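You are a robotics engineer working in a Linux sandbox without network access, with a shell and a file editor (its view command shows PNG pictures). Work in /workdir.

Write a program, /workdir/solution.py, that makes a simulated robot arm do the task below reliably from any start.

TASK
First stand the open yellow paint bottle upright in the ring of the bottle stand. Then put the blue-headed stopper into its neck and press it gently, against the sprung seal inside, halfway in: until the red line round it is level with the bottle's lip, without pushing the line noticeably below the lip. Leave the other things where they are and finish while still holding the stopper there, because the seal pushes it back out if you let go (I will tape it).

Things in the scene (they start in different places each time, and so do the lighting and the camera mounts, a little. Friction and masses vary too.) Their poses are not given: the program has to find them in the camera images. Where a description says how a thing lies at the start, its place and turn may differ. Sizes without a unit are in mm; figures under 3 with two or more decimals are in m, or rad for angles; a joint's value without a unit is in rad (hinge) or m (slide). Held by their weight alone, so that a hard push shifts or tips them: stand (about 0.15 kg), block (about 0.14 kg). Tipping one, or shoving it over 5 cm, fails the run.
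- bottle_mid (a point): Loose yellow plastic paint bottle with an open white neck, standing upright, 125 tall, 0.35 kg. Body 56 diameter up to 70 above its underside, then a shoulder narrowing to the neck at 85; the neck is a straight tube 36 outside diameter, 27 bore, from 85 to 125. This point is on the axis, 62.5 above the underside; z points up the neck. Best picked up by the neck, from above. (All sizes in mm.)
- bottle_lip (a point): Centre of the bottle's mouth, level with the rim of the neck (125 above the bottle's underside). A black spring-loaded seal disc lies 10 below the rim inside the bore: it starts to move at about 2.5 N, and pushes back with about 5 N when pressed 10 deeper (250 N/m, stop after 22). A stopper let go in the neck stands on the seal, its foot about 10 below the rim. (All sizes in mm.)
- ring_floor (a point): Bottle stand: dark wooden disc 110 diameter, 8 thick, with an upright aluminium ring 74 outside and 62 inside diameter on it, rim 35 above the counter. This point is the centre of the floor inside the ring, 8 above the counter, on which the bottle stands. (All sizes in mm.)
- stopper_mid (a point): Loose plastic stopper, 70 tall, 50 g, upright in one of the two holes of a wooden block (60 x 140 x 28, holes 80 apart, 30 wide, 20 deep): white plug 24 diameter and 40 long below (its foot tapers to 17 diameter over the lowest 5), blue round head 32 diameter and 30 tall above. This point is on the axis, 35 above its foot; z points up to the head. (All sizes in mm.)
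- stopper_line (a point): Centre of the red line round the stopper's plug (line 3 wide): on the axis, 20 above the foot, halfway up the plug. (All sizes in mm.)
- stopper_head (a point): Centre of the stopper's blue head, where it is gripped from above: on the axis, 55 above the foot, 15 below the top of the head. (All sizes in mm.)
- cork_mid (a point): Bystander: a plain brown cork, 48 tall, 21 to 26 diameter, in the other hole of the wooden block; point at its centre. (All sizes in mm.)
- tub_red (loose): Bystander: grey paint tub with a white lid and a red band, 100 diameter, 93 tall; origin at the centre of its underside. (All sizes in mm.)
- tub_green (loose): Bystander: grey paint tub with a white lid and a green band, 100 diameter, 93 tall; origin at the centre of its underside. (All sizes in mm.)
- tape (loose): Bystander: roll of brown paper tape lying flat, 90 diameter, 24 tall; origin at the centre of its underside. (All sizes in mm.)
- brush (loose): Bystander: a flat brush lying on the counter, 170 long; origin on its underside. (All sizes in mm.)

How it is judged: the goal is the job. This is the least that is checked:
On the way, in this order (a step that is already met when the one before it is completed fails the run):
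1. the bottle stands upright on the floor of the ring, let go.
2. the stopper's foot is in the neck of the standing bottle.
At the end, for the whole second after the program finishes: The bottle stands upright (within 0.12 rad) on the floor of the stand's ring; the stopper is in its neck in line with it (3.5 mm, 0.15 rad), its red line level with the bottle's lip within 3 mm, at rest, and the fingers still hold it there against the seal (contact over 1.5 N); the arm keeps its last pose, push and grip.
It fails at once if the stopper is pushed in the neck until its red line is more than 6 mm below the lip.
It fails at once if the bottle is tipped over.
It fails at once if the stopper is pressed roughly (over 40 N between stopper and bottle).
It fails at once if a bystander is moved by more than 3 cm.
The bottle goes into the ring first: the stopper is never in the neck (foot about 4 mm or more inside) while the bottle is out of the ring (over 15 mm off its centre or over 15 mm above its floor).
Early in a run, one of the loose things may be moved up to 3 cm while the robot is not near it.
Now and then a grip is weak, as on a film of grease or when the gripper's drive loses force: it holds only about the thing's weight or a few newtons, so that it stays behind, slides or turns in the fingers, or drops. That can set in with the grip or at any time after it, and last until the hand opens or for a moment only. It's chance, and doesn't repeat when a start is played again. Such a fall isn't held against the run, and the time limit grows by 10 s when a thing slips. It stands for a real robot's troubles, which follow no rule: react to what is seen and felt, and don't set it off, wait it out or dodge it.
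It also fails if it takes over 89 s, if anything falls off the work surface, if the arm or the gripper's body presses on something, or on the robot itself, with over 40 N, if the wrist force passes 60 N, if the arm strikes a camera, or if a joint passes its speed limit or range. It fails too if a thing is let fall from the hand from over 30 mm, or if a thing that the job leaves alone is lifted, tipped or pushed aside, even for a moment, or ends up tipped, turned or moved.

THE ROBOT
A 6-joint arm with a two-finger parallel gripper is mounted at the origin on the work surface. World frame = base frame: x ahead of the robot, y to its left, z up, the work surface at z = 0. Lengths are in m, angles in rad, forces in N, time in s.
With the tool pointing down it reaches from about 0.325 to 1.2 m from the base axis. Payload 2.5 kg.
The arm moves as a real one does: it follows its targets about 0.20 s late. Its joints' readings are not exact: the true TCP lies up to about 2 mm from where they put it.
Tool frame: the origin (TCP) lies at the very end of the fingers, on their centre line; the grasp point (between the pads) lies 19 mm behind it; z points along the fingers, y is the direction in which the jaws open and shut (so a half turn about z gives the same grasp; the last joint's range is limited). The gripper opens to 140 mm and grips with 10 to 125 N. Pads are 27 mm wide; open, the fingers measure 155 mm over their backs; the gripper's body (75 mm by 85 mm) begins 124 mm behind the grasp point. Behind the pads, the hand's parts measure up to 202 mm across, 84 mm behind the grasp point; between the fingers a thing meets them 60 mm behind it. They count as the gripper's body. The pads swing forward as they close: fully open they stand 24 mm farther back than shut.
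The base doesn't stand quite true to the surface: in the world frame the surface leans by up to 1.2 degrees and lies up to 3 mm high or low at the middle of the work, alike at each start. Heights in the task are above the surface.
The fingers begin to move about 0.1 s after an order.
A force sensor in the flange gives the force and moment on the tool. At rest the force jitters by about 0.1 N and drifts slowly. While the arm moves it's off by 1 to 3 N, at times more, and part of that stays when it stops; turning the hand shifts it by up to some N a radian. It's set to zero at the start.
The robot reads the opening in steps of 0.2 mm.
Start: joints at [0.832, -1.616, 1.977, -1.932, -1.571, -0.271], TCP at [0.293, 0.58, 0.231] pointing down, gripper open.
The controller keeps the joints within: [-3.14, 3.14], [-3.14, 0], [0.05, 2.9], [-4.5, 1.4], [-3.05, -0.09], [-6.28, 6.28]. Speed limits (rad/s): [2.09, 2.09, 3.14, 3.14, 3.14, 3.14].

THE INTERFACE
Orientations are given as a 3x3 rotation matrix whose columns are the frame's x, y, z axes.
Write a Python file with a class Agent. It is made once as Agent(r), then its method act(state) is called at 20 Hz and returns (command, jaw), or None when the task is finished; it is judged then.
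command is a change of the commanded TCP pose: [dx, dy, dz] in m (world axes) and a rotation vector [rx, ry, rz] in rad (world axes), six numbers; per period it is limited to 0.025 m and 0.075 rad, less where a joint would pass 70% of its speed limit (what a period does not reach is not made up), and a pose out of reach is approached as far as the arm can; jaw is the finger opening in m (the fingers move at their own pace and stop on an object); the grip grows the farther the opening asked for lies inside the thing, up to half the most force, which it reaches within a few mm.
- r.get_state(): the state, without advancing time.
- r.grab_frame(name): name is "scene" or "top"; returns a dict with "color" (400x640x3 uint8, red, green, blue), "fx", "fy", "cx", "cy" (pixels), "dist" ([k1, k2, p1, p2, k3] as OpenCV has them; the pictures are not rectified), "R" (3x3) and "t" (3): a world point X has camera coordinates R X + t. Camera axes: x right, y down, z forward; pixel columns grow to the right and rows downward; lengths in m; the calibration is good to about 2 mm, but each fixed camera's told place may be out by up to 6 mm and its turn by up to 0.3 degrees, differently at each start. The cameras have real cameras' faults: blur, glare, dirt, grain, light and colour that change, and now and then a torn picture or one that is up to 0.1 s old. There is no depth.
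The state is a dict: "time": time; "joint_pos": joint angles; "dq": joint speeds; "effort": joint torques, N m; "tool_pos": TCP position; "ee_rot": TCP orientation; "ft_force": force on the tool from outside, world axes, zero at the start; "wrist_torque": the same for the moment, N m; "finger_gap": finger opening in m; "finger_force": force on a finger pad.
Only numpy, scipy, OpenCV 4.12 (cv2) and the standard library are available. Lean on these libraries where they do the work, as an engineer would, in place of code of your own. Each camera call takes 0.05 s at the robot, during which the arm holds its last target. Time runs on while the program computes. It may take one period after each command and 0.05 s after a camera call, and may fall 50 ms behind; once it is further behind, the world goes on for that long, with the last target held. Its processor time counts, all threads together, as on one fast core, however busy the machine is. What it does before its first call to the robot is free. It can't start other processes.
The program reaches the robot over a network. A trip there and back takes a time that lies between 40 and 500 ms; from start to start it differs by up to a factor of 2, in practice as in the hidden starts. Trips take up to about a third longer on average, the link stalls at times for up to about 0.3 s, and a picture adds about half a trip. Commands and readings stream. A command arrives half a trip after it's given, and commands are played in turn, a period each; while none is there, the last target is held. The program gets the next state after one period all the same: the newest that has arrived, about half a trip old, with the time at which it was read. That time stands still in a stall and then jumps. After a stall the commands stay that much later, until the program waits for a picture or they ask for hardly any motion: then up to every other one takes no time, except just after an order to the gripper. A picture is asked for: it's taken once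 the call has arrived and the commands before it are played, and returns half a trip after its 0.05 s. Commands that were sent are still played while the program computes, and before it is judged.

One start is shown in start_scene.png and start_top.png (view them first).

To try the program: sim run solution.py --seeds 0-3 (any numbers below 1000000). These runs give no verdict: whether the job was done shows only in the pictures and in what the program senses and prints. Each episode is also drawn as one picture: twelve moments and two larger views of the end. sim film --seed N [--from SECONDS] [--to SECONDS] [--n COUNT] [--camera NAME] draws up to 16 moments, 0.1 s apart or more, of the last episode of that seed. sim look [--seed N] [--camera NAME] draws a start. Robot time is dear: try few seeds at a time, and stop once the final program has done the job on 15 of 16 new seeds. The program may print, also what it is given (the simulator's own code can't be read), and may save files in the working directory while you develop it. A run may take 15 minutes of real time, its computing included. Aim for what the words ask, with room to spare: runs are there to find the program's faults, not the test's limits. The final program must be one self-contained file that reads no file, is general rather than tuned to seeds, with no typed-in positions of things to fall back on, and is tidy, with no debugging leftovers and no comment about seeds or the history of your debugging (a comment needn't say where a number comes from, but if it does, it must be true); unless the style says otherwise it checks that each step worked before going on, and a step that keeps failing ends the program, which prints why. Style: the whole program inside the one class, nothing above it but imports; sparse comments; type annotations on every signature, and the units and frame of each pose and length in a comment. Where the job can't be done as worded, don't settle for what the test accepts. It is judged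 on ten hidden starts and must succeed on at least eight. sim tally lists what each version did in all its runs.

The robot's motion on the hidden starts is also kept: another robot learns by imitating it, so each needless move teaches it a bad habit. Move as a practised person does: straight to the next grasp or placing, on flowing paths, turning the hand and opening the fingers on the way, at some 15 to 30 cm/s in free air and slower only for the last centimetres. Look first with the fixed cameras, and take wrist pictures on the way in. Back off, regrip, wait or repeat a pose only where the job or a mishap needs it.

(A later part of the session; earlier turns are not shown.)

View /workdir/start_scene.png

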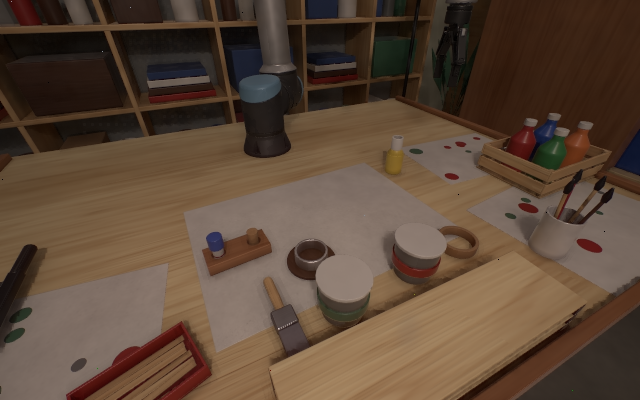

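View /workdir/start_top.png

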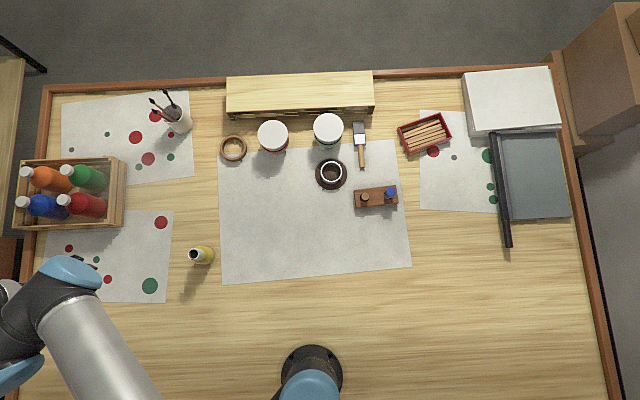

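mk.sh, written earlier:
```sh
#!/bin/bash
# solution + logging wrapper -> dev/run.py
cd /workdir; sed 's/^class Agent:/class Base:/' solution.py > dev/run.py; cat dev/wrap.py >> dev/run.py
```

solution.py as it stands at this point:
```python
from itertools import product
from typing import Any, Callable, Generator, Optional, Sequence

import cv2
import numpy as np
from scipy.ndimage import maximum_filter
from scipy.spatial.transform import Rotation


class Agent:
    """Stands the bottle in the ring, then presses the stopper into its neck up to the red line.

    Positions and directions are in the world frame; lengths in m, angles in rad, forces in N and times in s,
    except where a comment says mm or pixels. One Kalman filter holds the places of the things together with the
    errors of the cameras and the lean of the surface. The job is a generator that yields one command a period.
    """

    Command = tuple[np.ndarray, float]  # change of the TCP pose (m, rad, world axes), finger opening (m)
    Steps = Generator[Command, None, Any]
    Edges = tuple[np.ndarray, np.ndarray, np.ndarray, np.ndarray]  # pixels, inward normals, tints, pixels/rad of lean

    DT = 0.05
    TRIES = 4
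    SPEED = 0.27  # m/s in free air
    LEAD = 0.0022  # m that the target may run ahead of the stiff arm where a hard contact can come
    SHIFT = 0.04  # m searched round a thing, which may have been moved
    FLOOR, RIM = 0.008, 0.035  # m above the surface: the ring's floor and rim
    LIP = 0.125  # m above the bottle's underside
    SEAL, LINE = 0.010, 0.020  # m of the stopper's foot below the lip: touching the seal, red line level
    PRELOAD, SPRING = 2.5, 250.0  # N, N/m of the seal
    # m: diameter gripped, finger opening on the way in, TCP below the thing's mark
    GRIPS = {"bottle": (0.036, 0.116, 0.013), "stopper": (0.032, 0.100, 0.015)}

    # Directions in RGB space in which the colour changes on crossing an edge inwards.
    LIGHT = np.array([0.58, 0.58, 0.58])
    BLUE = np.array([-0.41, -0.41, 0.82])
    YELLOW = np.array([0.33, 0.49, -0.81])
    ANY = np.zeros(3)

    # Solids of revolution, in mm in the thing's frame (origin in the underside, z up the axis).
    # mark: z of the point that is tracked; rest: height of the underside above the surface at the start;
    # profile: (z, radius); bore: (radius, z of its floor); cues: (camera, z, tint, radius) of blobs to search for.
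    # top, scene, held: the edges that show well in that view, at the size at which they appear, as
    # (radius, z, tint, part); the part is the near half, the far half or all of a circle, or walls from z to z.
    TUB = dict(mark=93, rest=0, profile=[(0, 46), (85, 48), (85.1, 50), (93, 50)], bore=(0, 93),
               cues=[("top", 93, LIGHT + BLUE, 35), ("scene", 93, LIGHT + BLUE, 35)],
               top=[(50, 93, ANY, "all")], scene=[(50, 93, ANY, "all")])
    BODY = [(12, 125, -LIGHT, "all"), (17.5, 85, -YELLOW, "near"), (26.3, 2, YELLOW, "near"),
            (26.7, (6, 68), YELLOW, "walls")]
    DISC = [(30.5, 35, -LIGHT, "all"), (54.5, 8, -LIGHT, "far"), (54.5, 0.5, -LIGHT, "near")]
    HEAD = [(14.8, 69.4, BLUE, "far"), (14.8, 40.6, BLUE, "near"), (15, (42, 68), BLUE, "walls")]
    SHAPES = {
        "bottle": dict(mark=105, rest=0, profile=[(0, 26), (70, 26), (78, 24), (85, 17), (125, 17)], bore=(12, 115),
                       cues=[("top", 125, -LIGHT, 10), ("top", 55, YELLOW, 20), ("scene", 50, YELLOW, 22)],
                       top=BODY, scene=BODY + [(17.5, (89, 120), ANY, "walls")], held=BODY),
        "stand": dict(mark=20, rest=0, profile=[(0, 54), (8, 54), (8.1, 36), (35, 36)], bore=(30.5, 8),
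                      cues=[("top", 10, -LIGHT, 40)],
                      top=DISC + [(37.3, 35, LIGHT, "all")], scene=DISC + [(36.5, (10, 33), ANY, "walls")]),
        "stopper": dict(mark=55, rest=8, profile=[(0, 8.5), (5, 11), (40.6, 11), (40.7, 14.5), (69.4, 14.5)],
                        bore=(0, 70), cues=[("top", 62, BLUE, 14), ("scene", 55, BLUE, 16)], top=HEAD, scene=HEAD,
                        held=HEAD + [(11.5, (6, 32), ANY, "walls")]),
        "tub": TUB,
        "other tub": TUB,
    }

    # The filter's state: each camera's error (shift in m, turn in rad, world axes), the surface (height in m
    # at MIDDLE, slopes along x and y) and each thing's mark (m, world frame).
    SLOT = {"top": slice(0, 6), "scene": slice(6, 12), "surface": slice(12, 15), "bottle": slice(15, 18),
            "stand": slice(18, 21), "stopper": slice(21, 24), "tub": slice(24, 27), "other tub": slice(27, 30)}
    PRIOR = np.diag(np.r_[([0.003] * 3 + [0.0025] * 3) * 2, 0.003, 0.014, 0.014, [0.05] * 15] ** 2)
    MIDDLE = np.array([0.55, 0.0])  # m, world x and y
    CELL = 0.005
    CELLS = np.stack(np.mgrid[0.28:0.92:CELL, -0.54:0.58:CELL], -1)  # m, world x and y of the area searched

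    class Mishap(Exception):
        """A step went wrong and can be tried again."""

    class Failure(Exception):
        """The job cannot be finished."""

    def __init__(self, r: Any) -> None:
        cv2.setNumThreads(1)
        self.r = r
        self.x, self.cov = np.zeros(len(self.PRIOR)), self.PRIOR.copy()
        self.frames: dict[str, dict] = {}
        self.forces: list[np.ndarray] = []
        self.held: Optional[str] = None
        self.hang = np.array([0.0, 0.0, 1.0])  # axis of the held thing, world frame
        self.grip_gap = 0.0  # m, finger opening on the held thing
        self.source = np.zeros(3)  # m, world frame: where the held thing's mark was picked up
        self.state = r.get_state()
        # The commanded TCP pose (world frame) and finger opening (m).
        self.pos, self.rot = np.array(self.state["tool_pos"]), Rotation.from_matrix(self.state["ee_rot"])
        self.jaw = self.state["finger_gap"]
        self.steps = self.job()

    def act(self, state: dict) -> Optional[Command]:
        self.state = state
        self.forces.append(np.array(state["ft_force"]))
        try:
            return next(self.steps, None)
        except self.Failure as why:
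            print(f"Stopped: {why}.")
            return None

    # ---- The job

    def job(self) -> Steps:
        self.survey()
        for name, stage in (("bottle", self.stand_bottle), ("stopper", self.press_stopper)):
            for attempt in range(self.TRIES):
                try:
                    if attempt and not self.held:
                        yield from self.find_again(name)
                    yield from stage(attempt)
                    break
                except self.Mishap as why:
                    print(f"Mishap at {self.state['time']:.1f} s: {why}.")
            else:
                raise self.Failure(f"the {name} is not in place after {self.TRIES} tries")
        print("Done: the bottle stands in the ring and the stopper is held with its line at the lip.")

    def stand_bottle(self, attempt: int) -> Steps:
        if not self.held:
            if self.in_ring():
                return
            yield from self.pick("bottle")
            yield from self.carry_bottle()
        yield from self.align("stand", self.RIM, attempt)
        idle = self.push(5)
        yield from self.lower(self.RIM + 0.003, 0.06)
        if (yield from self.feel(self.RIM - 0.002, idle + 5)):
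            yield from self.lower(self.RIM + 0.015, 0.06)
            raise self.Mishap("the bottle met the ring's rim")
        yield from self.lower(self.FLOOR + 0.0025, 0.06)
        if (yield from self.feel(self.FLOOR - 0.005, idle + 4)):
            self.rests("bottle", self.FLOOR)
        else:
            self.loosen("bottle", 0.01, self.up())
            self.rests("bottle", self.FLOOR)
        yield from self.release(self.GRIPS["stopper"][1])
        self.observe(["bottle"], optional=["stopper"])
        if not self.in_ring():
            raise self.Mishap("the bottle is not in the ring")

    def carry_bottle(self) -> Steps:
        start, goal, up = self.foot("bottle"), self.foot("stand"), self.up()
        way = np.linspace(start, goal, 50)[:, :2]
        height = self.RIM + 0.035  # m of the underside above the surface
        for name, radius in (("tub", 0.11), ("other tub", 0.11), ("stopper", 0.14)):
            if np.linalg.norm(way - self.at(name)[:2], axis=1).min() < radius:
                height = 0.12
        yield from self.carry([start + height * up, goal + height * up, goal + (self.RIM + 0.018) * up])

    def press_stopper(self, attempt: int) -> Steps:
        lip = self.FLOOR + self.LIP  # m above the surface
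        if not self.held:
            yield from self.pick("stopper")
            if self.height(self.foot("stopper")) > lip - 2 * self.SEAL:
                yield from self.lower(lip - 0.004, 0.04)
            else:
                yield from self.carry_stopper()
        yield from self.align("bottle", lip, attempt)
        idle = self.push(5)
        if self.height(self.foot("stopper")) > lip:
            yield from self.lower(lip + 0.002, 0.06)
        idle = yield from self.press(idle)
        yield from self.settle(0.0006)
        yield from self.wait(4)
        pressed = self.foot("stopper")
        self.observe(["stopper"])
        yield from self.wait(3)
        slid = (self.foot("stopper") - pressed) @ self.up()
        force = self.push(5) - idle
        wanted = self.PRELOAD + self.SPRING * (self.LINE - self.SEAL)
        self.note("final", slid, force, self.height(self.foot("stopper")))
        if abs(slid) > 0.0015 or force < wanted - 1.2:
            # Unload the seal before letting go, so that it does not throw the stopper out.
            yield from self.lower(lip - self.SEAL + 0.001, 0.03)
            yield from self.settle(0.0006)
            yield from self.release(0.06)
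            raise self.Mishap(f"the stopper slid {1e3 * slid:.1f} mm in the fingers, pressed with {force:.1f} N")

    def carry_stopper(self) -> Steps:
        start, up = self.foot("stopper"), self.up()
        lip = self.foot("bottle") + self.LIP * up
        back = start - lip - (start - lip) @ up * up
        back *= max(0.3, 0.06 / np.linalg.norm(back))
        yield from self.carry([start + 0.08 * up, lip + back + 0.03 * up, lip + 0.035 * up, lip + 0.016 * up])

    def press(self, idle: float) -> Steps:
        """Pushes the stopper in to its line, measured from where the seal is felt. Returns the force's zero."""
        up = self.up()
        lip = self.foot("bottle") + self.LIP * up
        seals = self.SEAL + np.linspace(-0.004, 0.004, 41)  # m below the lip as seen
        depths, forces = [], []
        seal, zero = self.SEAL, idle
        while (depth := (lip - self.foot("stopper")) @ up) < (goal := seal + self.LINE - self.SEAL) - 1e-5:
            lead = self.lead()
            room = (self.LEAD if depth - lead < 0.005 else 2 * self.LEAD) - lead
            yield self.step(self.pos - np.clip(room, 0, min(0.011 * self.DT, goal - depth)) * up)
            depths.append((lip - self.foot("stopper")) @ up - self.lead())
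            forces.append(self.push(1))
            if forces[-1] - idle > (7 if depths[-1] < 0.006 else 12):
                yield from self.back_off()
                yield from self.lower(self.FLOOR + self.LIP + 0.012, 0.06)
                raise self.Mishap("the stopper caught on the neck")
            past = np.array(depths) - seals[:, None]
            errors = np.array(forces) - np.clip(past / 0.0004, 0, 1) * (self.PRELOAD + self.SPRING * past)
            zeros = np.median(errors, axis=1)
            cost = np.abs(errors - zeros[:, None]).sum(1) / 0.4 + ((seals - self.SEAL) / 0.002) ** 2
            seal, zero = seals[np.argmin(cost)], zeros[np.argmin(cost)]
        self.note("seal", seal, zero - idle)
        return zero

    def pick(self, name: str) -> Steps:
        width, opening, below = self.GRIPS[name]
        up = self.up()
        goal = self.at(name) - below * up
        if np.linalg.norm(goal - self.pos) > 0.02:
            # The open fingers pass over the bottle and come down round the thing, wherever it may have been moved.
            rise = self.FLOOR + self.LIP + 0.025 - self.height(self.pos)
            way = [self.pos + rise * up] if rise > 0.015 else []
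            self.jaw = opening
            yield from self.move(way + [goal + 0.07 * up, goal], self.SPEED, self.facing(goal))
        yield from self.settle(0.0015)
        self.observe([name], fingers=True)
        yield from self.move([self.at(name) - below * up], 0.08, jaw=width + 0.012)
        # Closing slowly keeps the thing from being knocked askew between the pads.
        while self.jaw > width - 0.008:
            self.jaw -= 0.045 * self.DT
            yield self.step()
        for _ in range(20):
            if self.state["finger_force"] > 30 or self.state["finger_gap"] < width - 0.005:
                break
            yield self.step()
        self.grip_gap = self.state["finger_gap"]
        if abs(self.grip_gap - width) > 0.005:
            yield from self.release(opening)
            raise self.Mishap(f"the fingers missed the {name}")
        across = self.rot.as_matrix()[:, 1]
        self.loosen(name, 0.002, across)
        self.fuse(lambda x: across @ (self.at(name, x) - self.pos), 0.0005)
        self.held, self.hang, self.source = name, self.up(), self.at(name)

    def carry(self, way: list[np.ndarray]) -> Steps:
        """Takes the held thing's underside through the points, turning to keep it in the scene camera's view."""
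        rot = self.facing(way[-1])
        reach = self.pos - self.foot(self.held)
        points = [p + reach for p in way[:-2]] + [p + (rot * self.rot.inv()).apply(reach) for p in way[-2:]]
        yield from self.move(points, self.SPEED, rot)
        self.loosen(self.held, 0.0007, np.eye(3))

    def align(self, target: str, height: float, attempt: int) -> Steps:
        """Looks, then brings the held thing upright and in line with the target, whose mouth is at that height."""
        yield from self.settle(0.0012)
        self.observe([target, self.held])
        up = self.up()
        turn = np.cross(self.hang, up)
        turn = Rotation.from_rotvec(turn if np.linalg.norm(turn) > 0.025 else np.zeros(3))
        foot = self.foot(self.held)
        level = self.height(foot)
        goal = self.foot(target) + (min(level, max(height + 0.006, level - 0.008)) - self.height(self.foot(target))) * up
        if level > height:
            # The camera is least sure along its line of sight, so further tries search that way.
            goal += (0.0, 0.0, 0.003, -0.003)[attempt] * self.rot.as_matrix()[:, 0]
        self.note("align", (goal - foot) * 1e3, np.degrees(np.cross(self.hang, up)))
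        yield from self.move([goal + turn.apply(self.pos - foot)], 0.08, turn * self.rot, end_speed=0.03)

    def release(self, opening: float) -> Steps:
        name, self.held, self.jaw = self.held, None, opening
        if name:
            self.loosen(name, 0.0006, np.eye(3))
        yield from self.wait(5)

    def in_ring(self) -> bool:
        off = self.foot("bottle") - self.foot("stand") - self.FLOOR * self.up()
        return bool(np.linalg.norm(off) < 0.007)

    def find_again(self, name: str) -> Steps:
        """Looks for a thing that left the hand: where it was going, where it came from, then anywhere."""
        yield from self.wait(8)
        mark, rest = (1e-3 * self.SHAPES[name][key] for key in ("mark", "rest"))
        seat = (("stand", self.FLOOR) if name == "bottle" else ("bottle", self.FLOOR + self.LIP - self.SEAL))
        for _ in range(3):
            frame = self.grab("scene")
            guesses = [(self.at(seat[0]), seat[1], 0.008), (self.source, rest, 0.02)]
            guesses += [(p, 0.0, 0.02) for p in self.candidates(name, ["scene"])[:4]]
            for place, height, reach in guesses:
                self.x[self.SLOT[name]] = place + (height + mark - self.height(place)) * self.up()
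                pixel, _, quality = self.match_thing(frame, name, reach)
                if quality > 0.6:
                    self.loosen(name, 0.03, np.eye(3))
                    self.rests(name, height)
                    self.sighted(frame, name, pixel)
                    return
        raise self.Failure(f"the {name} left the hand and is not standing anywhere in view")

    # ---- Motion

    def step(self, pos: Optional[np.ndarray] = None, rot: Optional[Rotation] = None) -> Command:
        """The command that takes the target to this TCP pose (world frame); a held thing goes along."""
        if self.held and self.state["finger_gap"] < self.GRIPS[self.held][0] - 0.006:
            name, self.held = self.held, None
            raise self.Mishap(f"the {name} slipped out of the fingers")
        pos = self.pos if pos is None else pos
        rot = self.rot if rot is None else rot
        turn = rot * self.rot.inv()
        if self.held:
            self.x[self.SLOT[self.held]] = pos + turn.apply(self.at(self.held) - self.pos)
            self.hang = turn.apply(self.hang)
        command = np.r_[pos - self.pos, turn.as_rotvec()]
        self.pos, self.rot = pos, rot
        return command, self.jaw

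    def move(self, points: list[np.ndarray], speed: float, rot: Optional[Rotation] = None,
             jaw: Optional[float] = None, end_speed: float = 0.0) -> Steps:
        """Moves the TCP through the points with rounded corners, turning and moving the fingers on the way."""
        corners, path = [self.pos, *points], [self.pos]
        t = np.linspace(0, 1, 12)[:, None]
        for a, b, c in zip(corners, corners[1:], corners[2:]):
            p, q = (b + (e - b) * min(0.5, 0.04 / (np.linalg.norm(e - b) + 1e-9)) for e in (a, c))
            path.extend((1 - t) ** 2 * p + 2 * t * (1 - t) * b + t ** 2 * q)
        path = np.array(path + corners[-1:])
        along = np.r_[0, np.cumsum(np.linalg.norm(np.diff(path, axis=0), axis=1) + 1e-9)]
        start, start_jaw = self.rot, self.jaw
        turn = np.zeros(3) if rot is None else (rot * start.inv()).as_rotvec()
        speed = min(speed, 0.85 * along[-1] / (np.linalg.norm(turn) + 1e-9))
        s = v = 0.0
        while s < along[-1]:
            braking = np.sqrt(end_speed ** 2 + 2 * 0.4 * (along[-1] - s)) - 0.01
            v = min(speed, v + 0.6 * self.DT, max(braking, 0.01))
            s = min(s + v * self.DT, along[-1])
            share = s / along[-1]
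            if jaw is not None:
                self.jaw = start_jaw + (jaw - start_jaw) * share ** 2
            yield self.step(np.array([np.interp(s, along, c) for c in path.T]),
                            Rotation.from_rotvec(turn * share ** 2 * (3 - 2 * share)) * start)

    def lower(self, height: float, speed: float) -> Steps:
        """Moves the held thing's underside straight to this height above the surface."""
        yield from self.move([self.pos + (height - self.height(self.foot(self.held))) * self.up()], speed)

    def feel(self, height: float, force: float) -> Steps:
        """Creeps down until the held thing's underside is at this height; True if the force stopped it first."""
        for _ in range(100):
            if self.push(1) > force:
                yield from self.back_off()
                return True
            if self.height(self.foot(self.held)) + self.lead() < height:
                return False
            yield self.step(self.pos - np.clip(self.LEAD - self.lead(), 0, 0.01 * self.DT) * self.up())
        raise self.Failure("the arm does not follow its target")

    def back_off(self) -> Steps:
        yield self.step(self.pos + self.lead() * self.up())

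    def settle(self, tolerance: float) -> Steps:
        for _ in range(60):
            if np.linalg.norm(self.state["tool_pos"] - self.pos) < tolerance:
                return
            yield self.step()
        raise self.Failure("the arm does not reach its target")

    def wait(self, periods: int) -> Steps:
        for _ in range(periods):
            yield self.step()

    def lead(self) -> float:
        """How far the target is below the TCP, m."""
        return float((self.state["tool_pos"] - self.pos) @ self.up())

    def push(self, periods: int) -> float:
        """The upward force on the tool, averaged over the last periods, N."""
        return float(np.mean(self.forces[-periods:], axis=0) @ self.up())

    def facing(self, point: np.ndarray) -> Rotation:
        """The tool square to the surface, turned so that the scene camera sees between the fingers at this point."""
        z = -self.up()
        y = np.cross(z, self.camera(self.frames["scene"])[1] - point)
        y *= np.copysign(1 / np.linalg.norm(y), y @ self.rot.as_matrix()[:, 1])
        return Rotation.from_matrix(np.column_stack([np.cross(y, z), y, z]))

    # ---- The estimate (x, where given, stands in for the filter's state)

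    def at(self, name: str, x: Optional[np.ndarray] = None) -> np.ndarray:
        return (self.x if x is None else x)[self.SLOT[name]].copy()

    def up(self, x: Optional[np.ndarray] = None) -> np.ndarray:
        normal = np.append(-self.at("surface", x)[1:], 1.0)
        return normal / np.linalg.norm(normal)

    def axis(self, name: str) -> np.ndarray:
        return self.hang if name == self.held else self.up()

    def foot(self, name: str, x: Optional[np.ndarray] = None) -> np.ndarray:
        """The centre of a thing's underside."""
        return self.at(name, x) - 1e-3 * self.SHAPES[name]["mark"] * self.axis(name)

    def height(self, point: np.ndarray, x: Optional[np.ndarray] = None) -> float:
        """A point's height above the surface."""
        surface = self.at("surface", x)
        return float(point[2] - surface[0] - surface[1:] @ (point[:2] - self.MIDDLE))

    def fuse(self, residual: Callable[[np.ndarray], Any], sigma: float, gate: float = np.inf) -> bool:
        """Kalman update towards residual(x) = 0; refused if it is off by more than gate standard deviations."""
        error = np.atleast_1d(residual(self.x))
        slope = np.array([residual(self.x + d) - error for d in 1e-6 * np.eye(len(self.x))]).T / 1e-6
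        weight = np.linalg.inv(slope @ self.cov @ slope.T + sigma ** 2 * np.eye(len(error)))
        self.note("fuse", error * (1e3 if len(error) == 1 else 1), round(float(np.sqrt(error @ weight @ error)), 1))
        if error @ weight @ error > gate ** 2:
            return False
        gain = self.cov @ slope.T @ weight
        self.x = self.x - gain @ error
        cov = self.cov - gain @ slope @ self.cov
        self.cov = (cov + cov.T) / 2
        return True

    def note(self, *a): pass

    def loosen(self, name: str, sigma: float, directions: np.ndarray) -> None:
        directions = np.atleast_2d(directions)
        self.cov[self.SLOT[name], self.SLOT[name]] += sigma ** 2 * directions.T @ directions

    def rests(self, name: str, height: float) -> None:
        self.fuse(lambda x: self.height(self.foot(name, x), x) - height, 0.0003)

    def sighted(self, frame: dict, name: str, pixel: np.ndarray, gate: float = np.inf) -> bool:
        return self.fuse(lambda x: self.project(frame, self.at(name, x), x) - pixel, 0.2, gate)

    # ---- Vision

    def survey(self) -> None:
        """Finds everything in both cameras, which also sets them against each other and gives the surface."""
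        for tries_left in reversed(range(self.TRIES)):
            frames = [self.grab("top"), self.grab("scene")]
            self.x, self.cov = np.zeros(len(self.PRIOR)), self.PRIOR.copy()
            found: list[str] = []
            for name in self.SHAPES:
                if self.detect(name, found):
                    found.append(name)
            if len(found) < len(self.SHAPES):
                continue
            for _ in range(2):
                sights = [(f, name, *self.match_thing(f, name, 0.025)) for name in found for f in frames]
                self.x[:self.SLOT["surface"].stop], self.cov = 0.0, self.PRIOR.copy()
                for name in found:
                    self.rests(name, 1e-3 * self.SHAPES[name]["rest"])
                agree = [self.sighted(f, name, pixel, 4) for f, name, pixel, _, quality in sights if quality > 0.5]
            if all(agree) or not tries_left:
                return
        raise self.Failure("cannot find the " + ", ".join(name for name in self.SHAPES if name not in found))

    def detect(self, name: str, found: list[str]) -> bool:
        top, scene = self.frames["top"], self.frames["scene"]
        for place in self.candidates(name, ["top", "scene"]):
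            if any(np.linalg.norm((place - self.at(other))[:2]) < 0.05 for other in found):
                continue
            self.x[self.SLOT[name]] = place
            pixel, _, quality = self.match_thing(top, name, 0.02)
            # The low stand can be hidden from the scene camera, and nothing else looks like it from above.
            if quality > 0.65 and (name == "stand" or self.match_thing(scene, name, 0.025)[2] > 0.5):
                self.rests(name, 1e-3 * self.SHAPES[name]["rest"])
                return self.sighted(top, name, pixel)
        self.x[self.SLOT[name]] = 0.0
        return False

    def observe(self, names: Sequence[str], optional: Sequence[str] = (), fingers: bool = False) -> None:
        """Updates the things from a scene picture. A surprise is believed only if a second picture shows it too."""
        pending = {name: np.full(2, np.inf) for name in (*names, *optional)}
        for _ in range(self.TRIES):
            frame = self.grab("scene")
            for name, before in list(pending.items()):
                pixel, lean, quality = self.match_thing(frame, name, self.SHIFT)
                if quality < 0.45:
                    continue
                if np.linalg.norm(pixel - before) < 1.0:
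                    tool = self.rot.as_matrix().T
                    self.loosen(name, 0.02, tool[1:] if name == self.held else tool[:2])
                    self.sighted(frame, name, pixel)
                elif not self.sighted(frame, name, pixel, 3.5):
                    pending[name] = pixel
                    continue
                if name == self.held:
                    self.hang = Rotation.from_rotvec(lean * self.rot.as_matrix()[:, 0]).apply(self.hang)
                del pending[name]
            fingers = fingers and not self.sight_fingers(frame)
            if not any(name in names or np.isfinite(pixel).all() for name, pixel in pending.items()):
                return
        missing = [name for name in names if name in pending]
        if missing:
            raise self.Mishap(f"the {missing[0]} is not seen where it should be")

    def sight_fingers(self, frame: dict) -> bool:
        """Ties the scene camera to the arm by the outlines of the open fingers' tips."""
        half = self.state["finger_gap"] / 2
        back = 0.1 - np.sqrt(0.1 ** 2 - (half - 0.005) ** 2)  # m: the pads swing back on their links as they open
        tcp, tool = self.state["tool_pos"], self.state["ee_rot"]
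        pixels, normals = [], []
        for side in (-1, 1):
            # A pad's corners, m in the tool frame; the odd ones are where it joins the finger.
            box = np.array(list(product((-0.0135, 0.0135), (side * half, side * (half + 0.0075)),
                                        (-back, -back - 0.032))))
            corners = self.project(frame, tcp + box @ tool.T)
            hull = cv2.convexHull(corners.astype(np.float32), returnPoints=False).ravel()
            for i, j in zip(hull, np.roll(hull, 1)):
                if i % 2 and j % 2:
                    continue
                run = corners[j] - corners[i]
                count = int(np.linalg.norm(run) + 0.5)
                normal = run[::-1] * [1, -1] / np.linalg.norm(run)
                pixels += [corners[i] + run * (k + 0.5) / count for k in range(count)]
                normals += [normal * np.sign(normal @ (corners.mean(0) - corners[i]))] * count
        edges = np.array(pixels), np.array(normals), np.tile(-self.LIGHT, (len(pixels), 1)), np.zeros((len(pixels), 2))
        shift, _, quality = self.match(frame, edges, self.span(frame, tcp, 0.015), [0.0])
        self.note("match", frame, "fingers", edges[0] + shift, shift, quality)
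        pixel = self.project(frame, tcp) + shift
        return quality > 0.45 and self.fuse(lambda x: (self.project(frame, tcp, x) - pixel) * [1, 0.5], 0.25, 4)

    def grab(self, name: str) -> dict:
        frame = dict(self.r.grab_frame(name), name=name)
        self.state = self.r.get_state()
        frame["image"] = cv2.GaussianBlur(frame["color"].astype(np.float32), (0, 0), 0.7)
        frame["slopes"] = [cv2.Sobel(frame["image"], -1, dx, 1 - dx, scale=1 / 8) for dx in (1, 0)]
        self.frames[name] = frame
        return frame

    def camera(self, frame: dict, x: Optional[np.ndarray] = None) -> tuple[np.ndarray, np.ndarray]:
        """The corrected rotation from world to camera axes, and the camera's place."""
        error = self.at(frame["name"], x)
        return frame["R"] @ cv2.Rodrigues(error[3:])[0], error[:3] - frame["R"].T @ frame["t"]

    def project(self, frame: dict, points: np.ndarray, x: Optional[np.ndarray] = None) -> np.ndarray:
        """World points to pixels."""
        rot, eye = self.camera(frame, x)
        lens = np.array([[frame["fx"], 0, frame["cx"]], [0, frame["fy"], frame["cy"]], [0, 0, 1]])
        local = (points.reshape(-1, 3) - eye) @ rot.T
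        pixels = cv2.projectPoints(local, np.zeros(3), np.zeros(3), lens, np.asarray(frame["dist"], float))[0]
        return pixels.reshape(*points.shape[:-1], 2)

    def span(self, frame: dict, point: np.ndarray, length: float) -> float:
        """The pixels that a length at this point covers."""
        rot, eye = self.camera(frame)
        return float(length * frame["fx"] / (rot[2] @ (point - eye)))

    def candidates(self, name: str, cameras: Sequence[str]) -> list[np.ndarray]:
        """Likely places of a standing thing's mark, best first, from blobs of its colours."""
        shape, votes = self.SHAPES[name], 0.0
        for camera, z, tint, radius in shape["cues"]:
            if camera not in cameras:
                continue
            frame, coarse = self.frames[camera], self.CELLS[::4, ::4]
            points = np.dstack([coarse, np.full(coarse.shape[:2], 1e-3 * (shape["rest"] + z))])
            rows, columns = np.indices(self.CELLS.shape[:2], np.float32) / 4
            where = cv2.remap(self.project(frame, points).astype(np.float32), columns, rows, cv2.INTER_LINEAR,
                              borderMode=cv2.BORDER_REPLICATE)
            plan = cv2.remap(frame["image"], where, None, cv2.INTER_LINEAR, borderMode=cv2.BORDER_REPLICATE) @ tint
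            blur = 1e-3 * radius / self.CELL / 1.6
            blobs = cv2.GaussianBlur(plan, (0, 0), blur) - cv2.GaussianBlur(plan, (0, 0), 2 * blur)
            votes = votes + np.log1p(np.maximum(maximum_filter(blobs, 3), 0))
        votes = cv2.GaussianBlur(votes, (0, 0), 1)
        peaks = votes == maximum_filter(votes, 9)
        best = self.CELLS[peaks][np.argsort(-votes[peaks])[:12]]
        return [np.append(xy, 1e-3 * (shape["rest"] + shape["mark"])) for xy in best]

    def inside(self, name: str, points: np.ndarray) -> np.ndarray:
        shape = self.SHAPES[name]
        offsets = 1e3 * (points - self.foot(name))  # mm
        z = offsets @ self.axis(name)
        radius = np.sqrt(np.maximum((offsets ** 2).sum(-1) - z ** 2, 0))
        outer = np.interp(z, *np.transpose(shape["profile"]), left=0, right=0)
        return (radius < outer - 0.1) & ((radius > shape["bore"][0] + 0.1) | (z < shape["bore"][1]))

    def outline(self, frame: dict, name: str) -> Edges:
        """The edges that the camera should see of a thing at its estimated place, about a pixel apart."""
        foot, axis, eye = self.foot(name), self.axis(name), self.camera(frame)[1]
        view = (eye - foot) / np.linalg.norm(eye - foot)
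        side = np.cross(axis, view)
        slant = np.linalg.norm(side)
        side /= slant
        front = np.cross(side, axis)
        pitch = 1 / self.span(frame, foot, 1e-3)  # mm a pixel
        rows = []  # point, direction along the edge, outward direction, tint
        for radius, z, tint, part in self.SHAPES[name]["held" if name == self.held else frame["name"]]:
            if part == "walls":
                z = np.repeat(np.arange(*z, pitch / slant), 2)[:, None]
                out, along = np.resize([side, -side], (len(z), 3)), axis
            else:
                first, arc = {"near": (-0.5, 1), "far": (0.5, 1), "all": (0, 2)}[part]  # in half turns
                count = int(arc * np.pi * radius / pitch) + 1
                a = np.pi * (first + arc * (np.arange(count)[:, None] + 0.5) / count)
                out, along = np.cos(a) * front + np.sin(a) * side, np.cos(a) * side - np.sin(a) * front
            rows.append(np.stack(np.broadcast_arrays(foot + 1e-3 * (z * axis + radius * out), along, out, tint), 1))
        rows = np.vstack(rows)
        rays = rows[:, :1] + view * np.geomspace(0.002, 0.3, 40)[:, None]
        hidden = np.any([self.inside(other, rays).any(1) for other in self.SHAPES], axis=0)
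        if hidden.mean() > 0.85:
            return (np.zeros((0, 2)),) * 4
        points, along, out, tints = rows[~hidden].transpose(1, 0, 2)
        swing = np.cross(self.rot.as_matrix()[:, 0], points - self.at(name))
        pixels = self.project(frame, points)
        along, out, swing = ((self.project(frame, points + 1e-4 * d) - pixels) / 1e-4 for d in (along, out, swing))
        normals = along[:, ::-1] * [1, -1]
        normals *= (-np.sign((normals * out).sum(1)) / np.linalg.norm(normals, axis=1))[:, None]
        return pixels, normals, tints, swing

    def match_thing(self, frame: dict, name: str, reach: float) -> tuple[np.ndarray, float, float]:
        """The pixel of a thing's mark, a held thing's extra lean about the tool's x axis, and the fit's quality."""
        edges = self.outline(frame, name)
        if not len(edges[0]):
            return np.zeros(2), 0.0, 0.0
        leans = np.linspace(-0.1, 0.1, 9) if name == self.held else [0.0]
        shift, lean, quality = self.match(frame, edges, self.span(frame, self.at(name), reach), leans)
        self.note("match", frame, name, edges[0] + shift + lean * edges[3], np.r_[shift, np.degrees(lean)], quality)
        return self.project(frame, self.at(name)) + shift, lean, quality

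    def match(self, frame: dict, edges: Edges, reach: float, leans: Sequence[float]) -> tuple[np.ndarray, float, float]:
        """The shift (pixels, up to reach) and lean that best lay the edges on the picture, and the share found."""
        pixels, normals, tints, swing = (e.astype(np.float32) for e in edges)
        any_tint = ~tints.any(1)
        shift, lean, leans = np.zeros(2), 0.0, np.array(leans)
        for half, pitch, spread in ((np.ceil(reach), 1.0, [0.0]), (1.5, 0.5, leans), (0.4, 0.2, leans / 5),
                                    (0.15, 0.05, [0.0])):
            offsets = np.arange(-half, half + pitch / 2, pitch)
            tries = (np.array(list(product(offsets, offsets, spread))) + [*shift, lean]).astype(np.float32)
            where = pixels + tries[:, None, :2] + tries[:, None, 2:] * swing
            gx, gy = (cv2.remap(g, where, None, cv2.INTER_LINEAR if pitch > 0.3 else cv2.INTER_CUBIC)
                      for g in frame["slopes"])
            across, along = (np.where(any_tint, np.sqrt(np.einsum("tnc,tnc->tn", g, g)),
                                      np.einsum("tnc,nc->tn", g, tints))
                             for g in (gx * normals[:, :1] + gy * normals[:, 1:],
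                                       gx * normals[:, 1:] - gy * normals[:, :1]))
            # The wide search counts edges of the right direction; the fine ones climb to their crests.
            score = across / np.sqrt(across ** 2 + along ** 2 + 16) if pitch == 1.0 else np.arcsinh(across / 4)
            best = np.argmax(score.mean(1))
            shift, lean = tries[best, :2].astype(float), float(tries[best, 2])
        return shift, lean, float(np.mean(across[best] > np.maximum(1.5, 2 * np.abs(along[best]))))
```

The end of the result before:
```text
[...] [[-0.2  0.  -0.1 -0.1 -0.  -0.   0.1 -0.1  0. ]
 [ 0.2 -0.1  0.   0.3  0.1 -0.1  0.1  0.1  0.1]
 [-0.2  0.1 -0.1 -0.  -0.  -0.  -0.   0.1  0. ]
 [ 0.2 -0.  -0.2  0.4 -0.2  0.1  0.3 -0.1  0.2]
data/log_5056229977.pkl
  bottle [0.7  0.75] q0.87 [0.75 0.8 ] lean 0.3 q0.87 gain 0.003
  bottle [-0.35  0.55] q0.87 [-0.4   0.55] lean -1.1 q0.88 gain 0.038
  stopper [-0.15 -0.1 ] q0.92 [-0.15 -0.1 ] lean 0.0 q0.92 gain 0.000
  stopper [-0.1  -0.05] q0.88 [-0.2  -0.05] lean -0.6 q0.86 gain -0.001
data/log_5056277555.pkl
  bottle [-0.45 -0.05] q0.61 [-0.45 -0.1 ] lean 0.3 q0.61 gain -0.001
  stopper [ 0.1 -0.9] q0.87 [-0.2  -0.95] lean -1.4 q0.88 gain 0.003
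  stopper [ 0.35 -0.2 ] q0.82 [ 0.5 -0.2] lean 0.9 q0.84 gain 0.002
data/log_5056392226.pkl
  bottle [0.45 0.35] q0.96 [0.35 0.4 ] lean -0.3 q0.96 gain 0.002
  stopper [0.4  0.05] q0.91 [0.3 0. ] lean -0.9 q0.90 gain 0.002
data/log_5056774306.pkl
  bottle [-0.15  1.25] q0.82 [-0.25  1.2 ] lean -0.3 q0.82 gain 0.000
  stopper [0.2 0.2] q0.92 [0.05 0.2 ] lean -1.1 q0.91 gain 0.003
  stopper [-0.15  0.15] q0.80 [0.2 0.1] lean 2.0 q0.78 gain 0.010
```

```bash
cd /workdir; python3 - <<'E'
s=open('solution.py').read()
def rep(a,b):
    global s
    assert s.count(a)==1,(s.count(a),a); s=s.replace(a,b)
def between(a,b,new):
    global s
    i=s.index(a); j=s.index(b,i); s=s[:i]+new+s[j:]
between('    def job(self)','    def carry_bottle','''    def job(self) -> Steps:
        self.survey()
        for name, stage in (("bottle", self.stand_bottle), ("stopper", self.press_stopper)):
            self.misses = 0
            for attempt in range(self.TRIES):
                try:
                    if attempt and not self.held:
                        yield from self.find_again(name)
                    yield from stage()
                    break
                except self.Mishap as why:
                    print(f"Mishap at {self.state['time']:.1f} s: {why}.")
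            else:
                raise self.Failure(f"the {name} is not in place after {self.TRIES} tries")
        print("Done: the bottle stands in the ring and the stopper is held with its line at the lip.")

    def stand_bottle(self) -> Steps:
        if not self.held:
            if self.in_ring():
                return
            yield from self.pick("bottle")
            yield from self.carry_bottle()
        idle = yield from self.align("stand", self.RIM)
        if (yield from self.feel(self.RIM - 0.004, idle + 5)):
            yield from self.retreat(self.RIM, "the bottle met the ring's rim")
        yield from self.lower(self.FLOOR + 0.002, 0.06)
        if not (yield from self.feel(self.FLOOR - 0.005, idle + 3)):
            self.loosen("bottle", 0.01, self.up())
        self.rests("bottle", self.FLOOR)
        yield from self.release(self.GRIPS["stopper"][1])
        self.observe(["bottle"], optional=["stopper"])
        if not self.in_ring():
            raise self.Mishap("the bottle is not in the ring")

''')
between('    def press_stopper','    def carry_stopper','''    def press_stopper(self) -> Steps:
        lip = self.FLOOR + self.LIP  # m above the surface
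        if not self.held:
            yield from self.pick("stopper")
            if self.height(self.foot("stopper")) > lip - 2 * self.SEAL:  # picked up in the neck: off the seal
                yield from self.lower(lip - 0.004, 0.04)
            else:
                yield from self.carry_stopper()
        idle = yield from self.align("bottle", lip)
        idle = yield from self.press(idle)
        yield from self.settle()
        yield from self.wait(4)
        pressed = self.foot("stopper")
        self.loosen("stopper", 0.003, self.up())
        self.observe([], optional=["stopper"])
        yield from self.wait(4)
        slid = (self.foot("stopper") - pressed) @ self.up()
        force = self.push(4) - idle
        self.note("final", slid, force, self.height(self.foot("stopper")))
        if abs(slid) > 0.002 or force < self.PRELOAD + self.SPRING * (self.LINE - self.SEAL) - 1.2:
            # Unload the seal before letting go, so that it does not throw the stopper out.
            yield from self.lower(lip - self.SEAL + 0.001, 0.03)
            yield from self.settle()
            yield from self.release(0.06)
            raise self.Mishap(f"the stopper slid {1e3 * slid:.1f} mm in the fingers, pressed with {force:.1f} N")

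''')
between('    def press(self','    def carry(self','''    def press(self, idle: float) -> Steps:
        """Pushes the stopper in to its line, measured from where the seal is felt. Returns the force's zero."""
        up = self.up()
        lip = self.foot("bottle") + self.LIP * up
        seals = self.SEAL + np.linspace(-0.004, 0.004, 41)  # depths at which the seal may be met, m below the lip
        depths, forces = [], []
        seal, zero = self.SEAL, idle
        moment = yield from self.catch_up()
        for _ in range(300):
            target = (lip - self.foot("stopper")) @ up
            depths.append(target - self.lead())
            forces.append(self.push(1))
            entering = depths[-1] < 0.005
            if forces[-1] - idle > (6 if entering else 12):
                yield from self.retreat(self.FLOOR + self.LIP, "the stopper caught on the neck")
            past = np.array(depths) - seals[:, None]
            errors = np.array(forces) - np.clip(past / 0.0004, 0, 1) * (self.PRELOAD + self.SPRING * past)
            zeros = np.median(errors, axis=1)
            best = np.argmin(np.abs(errors - zeros[:, None]).sum(1) / 0.4 + ((seals - self.SEAL) / 0.002) ** 2)
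            seal, zero = seals[best], zeros[best]
            left = seal + self.LINE - self.SEAL + self.GIVE - target
            if left < 1e-5:
                self.note("seal", seal, zero - idle)
                return zero
            yield self.creep(self.LEAD if entering else 2 * self.LEAD, left, moment if depths[-1] < seal else None)
        raise self.Failure("the arm does not follow its target")

    def pick(self, name: str) -> Steps:
        width, opening, below = self.GRIPS[name]
        up = self.up()
        goal = self.at(name) - below * up
        if np.linalg.norm((goal - self.pos)[:2]) > 0.015:
            # The open fingers pass over the bottle and come down round the thing, wherever it may have been moved.
            rise = self.FLOOR + self.LIP + 0.025 - self.height(self.pos)
            way = [self.pos + rise * up] if rise > 0.015 else []
            self.jaw = opening
            yield from self.move(way + [goal + 0.07 * up, goal], self.SPEED, self.facing(goal))
        else:
            yield from self.move([goal], 0.15)
        yield from self.settle()
        self.observe([name], fingers=True)
        # The fingers meet the thing slowly, so that it is not knocked askew between the pads.
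        for command, _ in self.move([self.at(name) - below * up], 0.08):
            clear = width + 0.012 + 3 * np.linalg.norm((self.at(name) - below * up - self.pos)[:2])
            self.jaw = min(self.jaw, max(clear, self.jaw - 0.2 * self.DT))
            yield command, self.jaw
        while self.jaw > width - 0.008:
            self.jaw -= (0.2 if self.jaw > width + 0.016 else 0.05) * self.DT
            yield self.step()
        for _ in range(20):
            if self.state["finger_force"] > 30 or self.state["finger_gap"] < width - 0.006:
                break
            yield self.step()
        if not width - 0.006 < self.state["finger_gap"] < width + 0.004:
            raise self.Mishap(f"the fingers missed the {name}")
        across = self.rot.as_matrix()[:, 1]
        self.loosen(name, 0.002, across)
        self.fuse(lambda x: across @ (self.at(name, x) - self.pos), 0.0005)
        self.held, self.hang, self.source = name, self.up(), self.at(name)

''')
between('    def align(self','    def release','''    def align(self, target: str, mouth: float) -> Steps:
        """Looks, then brings the held thing upright to the target's mouth (m above the surface).

        Returns the upward force on the tool while the thing hung free.
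        """
        yield from self.settle()
        idle = self.push(4)
        self.observe([target, self.held])
        up, foot = self.up(), self.foot(self.held)
        turn = np.cross(self.hang, up)
        turn = Rotation.from_rotvec(turn if np.linalg.norm(turn) > 0.025 else np.zeros(3))
        # The camera is least sure along its line of sight, so repeated misses are answered by searching that way.
        base = self.foot(target) + (0.0, 0.0, 0.003, -0.003)[self.misses] * self.rot.as_matrix()[:, 0]
        level = self.height(foot)
        levels = [min(level, max(mouth + 0.008, level - 0.008)), min(level, mouth + 0.002)]
        self.note("align", (base + (level - self.height(base)) * up - foot) * 1e3, np.degrees(np.cross(self.hang, up)))
        reach = turn.apply(self.pos - foot)
        yield from self.move([base + (h - self.height(base)) * up + reach for h in levels], 0.07, turn * self.rot)
        return idle

    def retreat(self, mouth: float, why: str) -> Steps:
        self.misses += 1
        yield self.step(self.pos + self.lead() * self.up())
        yield from self.lower(mouth + 0.014, 0.06)
        raise self.Mishap(why)

''')
rep('''        yield from self.wait(8)
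        mark''','''        yield from self.release(max(self.jaw, 0.06) if name == "stopper" else self.GRIPS[name][1])
        yield from self.wait(5)
        mark''')
between('    def feel(self','    def wait(self','''    def feel(self, height: float, force: float) -> Steps:
        """Creeps down until the held thing's underside is at this height; True if the force stopped it first."""
        moment = yield from self.catch_up()
        for _ in range(150):
            if self.push(1) > force:
                yield self.step(self.pos + self.lead() * self.up())
                return True
            if self.height(self.foot(self.held)) + self.lead() < height:
                return False
            yield self.creep(self.LEAD, np.inf, moment)
        raise self.Failure("the arm does not follow its target")

    def catch_up(self) -> Steps:
        """Lets the arm slow to a creep. Returns the moment on the tool then, N m."""
        for _ in range(30):
            if abs(self.lead()) < 1.5 * self.LEAD:
                break
            yield self.step()
        return np.array(self.state["wrist_torque"])

    def creep(self, lead: float, left: float, moment: Optional[np.ndarray]) -> Command:
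        """A small step down, at most lead ahead of the arm; given the free moment, it yields to pushes sideways."""
        velocity = np.zeros(3)
        if moment is not None:
            aside = np.cross(self.up(), self.state["wrist_torque"] - moment)
            size = np.linalg.norm(aside) + 1e-9
            velocity = aside / size * np.clip(0.015 * (size - 0.08), 0, 0.003)
        down = np.clip(lead - self.lead(), 0, min(0.011 * self.DT, left))
        return self.step(self.pos + velocity * self.DT - down * self.up())

    def settle(self) -> Steps:
        for period in range(60):
            if np.linalg.norm(self.state["tool_pos"] - self.pos) < (0.0013 if period < 25 else 0.004):
                return
            yield self.step()
        raise self.Failure("the arm does not reach its target")

''')
rep('''rot: Optional[Rotation] = None,
             jaw: Optional[float] = None, end_speed: float = 0.0) -> Steps:
        """Moves the TCP through the points with rounded corners, turning and moving the fingers on the way."""''','''rot: Optional[Rotation] = None) -> Steps:
        """Moves the TCP through the points (world frame) with rounded corners, turning to rot on the way."""''')
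rep("start, start_jaw = self.rot, self.jaw","start = self.rot")
rep("np.sqrt(end_speed ** 2 + 2 * 0.4","np.sqrt(2 * 0.4")
rep('''            if jaw is not None:
                self.jaw = start_jaw + (jaw - start_jaw) * share ** 2
''','')
rep("        self.grip_gap = 0.0  # m, finger opening on the held thing\n","        self.misses = 0  # times the held thing has met the edge of the mouth it is meant for\n")
rep("LEAD = 0.0022  #","GIVE = 0.0004  # m that the arm yields to the seal\n    LEAD = 0.0019  #")
rep('''            best = np.argmax(score.mean(1))
            shift, lean''','''            # A lean has to earn its place by a clearly better fit.
            best = np.argmax(score.mean(1) - 0.015 * (np.abs(tries[:, 2]) > 1e-4))
            shift, lean''')
rep('''            for name, before in list(pending.items()):
                pixel, lean, quality = self.match_thing(frame, name, self.SHIFT)
                if quality < 0.45:
                    continue
''','''            for name, before in list(pending.items()):
                pixel, lean, quality = self.match_thing(frame, name, self.SHIFT)
                if quality < 0.45:
                    continue
                if name == self.held:  # it is tracked at the commanded pose, which the arm is a little off
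                    off = self.state["tool_pos"] - self.pos
                    pixel -= self.project(frame, self.at(name) + off) - self.project(frame, self.at(name))
''')
open('solution.py','w').write(s)
E
rm data/log_*; dev/mk.sh; sim run dev/run.py --seeds 3-8
```

```text
seed 3: ran (32.65 s, 0.23 s of it while the program computed)
  peaks (forces smoothed over 0.04 s; joint_speed as a share of its limit): {'wrist_N': 19.04, 'joint_speed': 0.55}
  printed:
    LOG /workdir/data/log_5270903203.pkl
    6.5 align [-0.2 -1.  -0. ] [-0.  -0.1 -0. ]
    15.8 align [ 0.2 -1.2  0. ] [-0. -0.  0.]
    19.6 seal 13.8 0.8
    20.4 final 7.7 4.6 115.7
    Mishap at 21.1 s: the stopper slid 7.7 mm in the fingers, pressed with 4.6 N.
    23.8 align [ 1.8  1.4 -0. ] [ 3.4 -1.5 -0. ]
    24.9 seal 9.4 -2.1
    25.8 final 10.9 3.3 123.3
    Mishap at 26.2 s: the stopper slid 10.9 mm in the fingers, pressed with 3.3 N.
    28.6 align [-0.1  1.7  0. ] [ 1.8 -0.8 -0. ]
    30.4 seal 8.4 0.8
    31.3 final -0.1 4.9 113.0
    Done: the bottle stands in the ring and the stopper is held with its line at the lip.
seed 4: ran (23.57 s, 0.23 s of it while the program computed)
  peaks (forces smoothed over 0.04 s; joint_speed as a share of its limit): {'wrist_N': 18.13, 'joint_speed': 0.44}
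  printed:
    LOG /workdir/data/log_5270730584.pkl
    7.2 align [0.5 1.  0. ] [-0.  0.  0.]
    18.2 align [-0.7 -0.6  0. ] [-2.   1.8  0. ]
    21.4 seal 9.4 0.4
    22.2 final -0.0 5.4 113.1
    Done: the bottle stands in the ring and the stopper is held with its line at the lip.
seed 5: ran (22.94 s, 0.23 s of it while the program computed)
  peaks (forces smoothed over 0.04 s; joint_speed as a share of its limit): {'wrist_N': 15.01, 'joint_speed': 0.47}
  printed:
    LOG /workdir/data/log_5270907192.pkl
    6.9 align [ 0.3 -0.3 -0. ] [-0.  -0.1 -0. ]
    17.4 align [-0.5 -0.3  0. ] [ 0.1 -0.1 -0. ]
    20.7 seal 9.0 69.0
    21.5 final -0.4 5.4 113.1
    Done: the bottle stands in the ring and the stopper is held with its line at the lip.
seed 6: ran (23.47 s, 0.23 s of it while the program computed)
  peaks (forces smoothed over 0.04 s; joint_speed as a share of its limit): {'wrist_N': 18.56, 'joint_speed': 0.47}
  printed:
    LOG /workdir/data/log_5270692595.pkl
    7.3 align [-0.5 -0.7  0. ] [-0.1 -0.   0. ]
    17.0 align [ 0.1 -0.9  0. ] [-0. -0.  0.]
    21.1 seal 8.2 0.7
    22.0 final 0.2 4.9 113.9
    Done: the bottle stands in the ring and the stopper is held with its line at the lip.
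seed 7: ran (20.97 s, 0.16 s of it while the program computed)
  peaks (forces smoothed over 0.04 s; joint_speed as a share of its limit): {'wrist_N': 15.85, 'joint_speed': 0.52}
  printed:
    LOG /workdir/data/log_5296969043.pkl
    6.3 align [23.5  7.4 -0.3] [ 0.  0. -0.]
    15.8 align [-0.2 -0.   0. ] [ 0.  0. -0.]
    18.8 seal 7.2 175.0
    19.6 final 0.6 4.2 115.6
    Done: the bottle stands in the ring and the stopper is held with its line at the lip.
seed 8: ran (30.87 s, 0.28 s of it while the program computed)
  peaks (forces smoothed over 0.04 s; joint_speed as a share of its limit): {'wrist_N': 16.34, 'joint_speed': 0.48}
  printed:
    LOG /workdir/data/log_5297005385.pkl
    Mishap at 5.3 s: the bottle slipped out of the fingers.
    Mishap at 9.1 s: the bottle slipped out of the fingers.
    15.0 align [-0.5 -1.1  0. ] [-1.   0.4  0. ]
    24.9 align [-0.4 -1.   0. ] [-1.1  0.5  0. ]
    28.6 seal 9.2 -29.0
    29.4 final 0.4 4.7 113.1
    Done: the bottle stands in the ring and the stopper is held with its line at the lip.
seed 3 drawn, picture: /workdir/pics/film_28_3.png
seed 4 drawn, picture: /workdir/pics/film_28_4.png
seed 5 drawn, picture: /workdir/pics/film_28_5.png
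seed 6 drawn, picture: /workdir/pics/film_28_6.png
seed 7 drawn, picture: /workdir/pics/film_28_7.png
seed 8 drawn, picture: /workdir/pics/film_28_8.png
6 run
```

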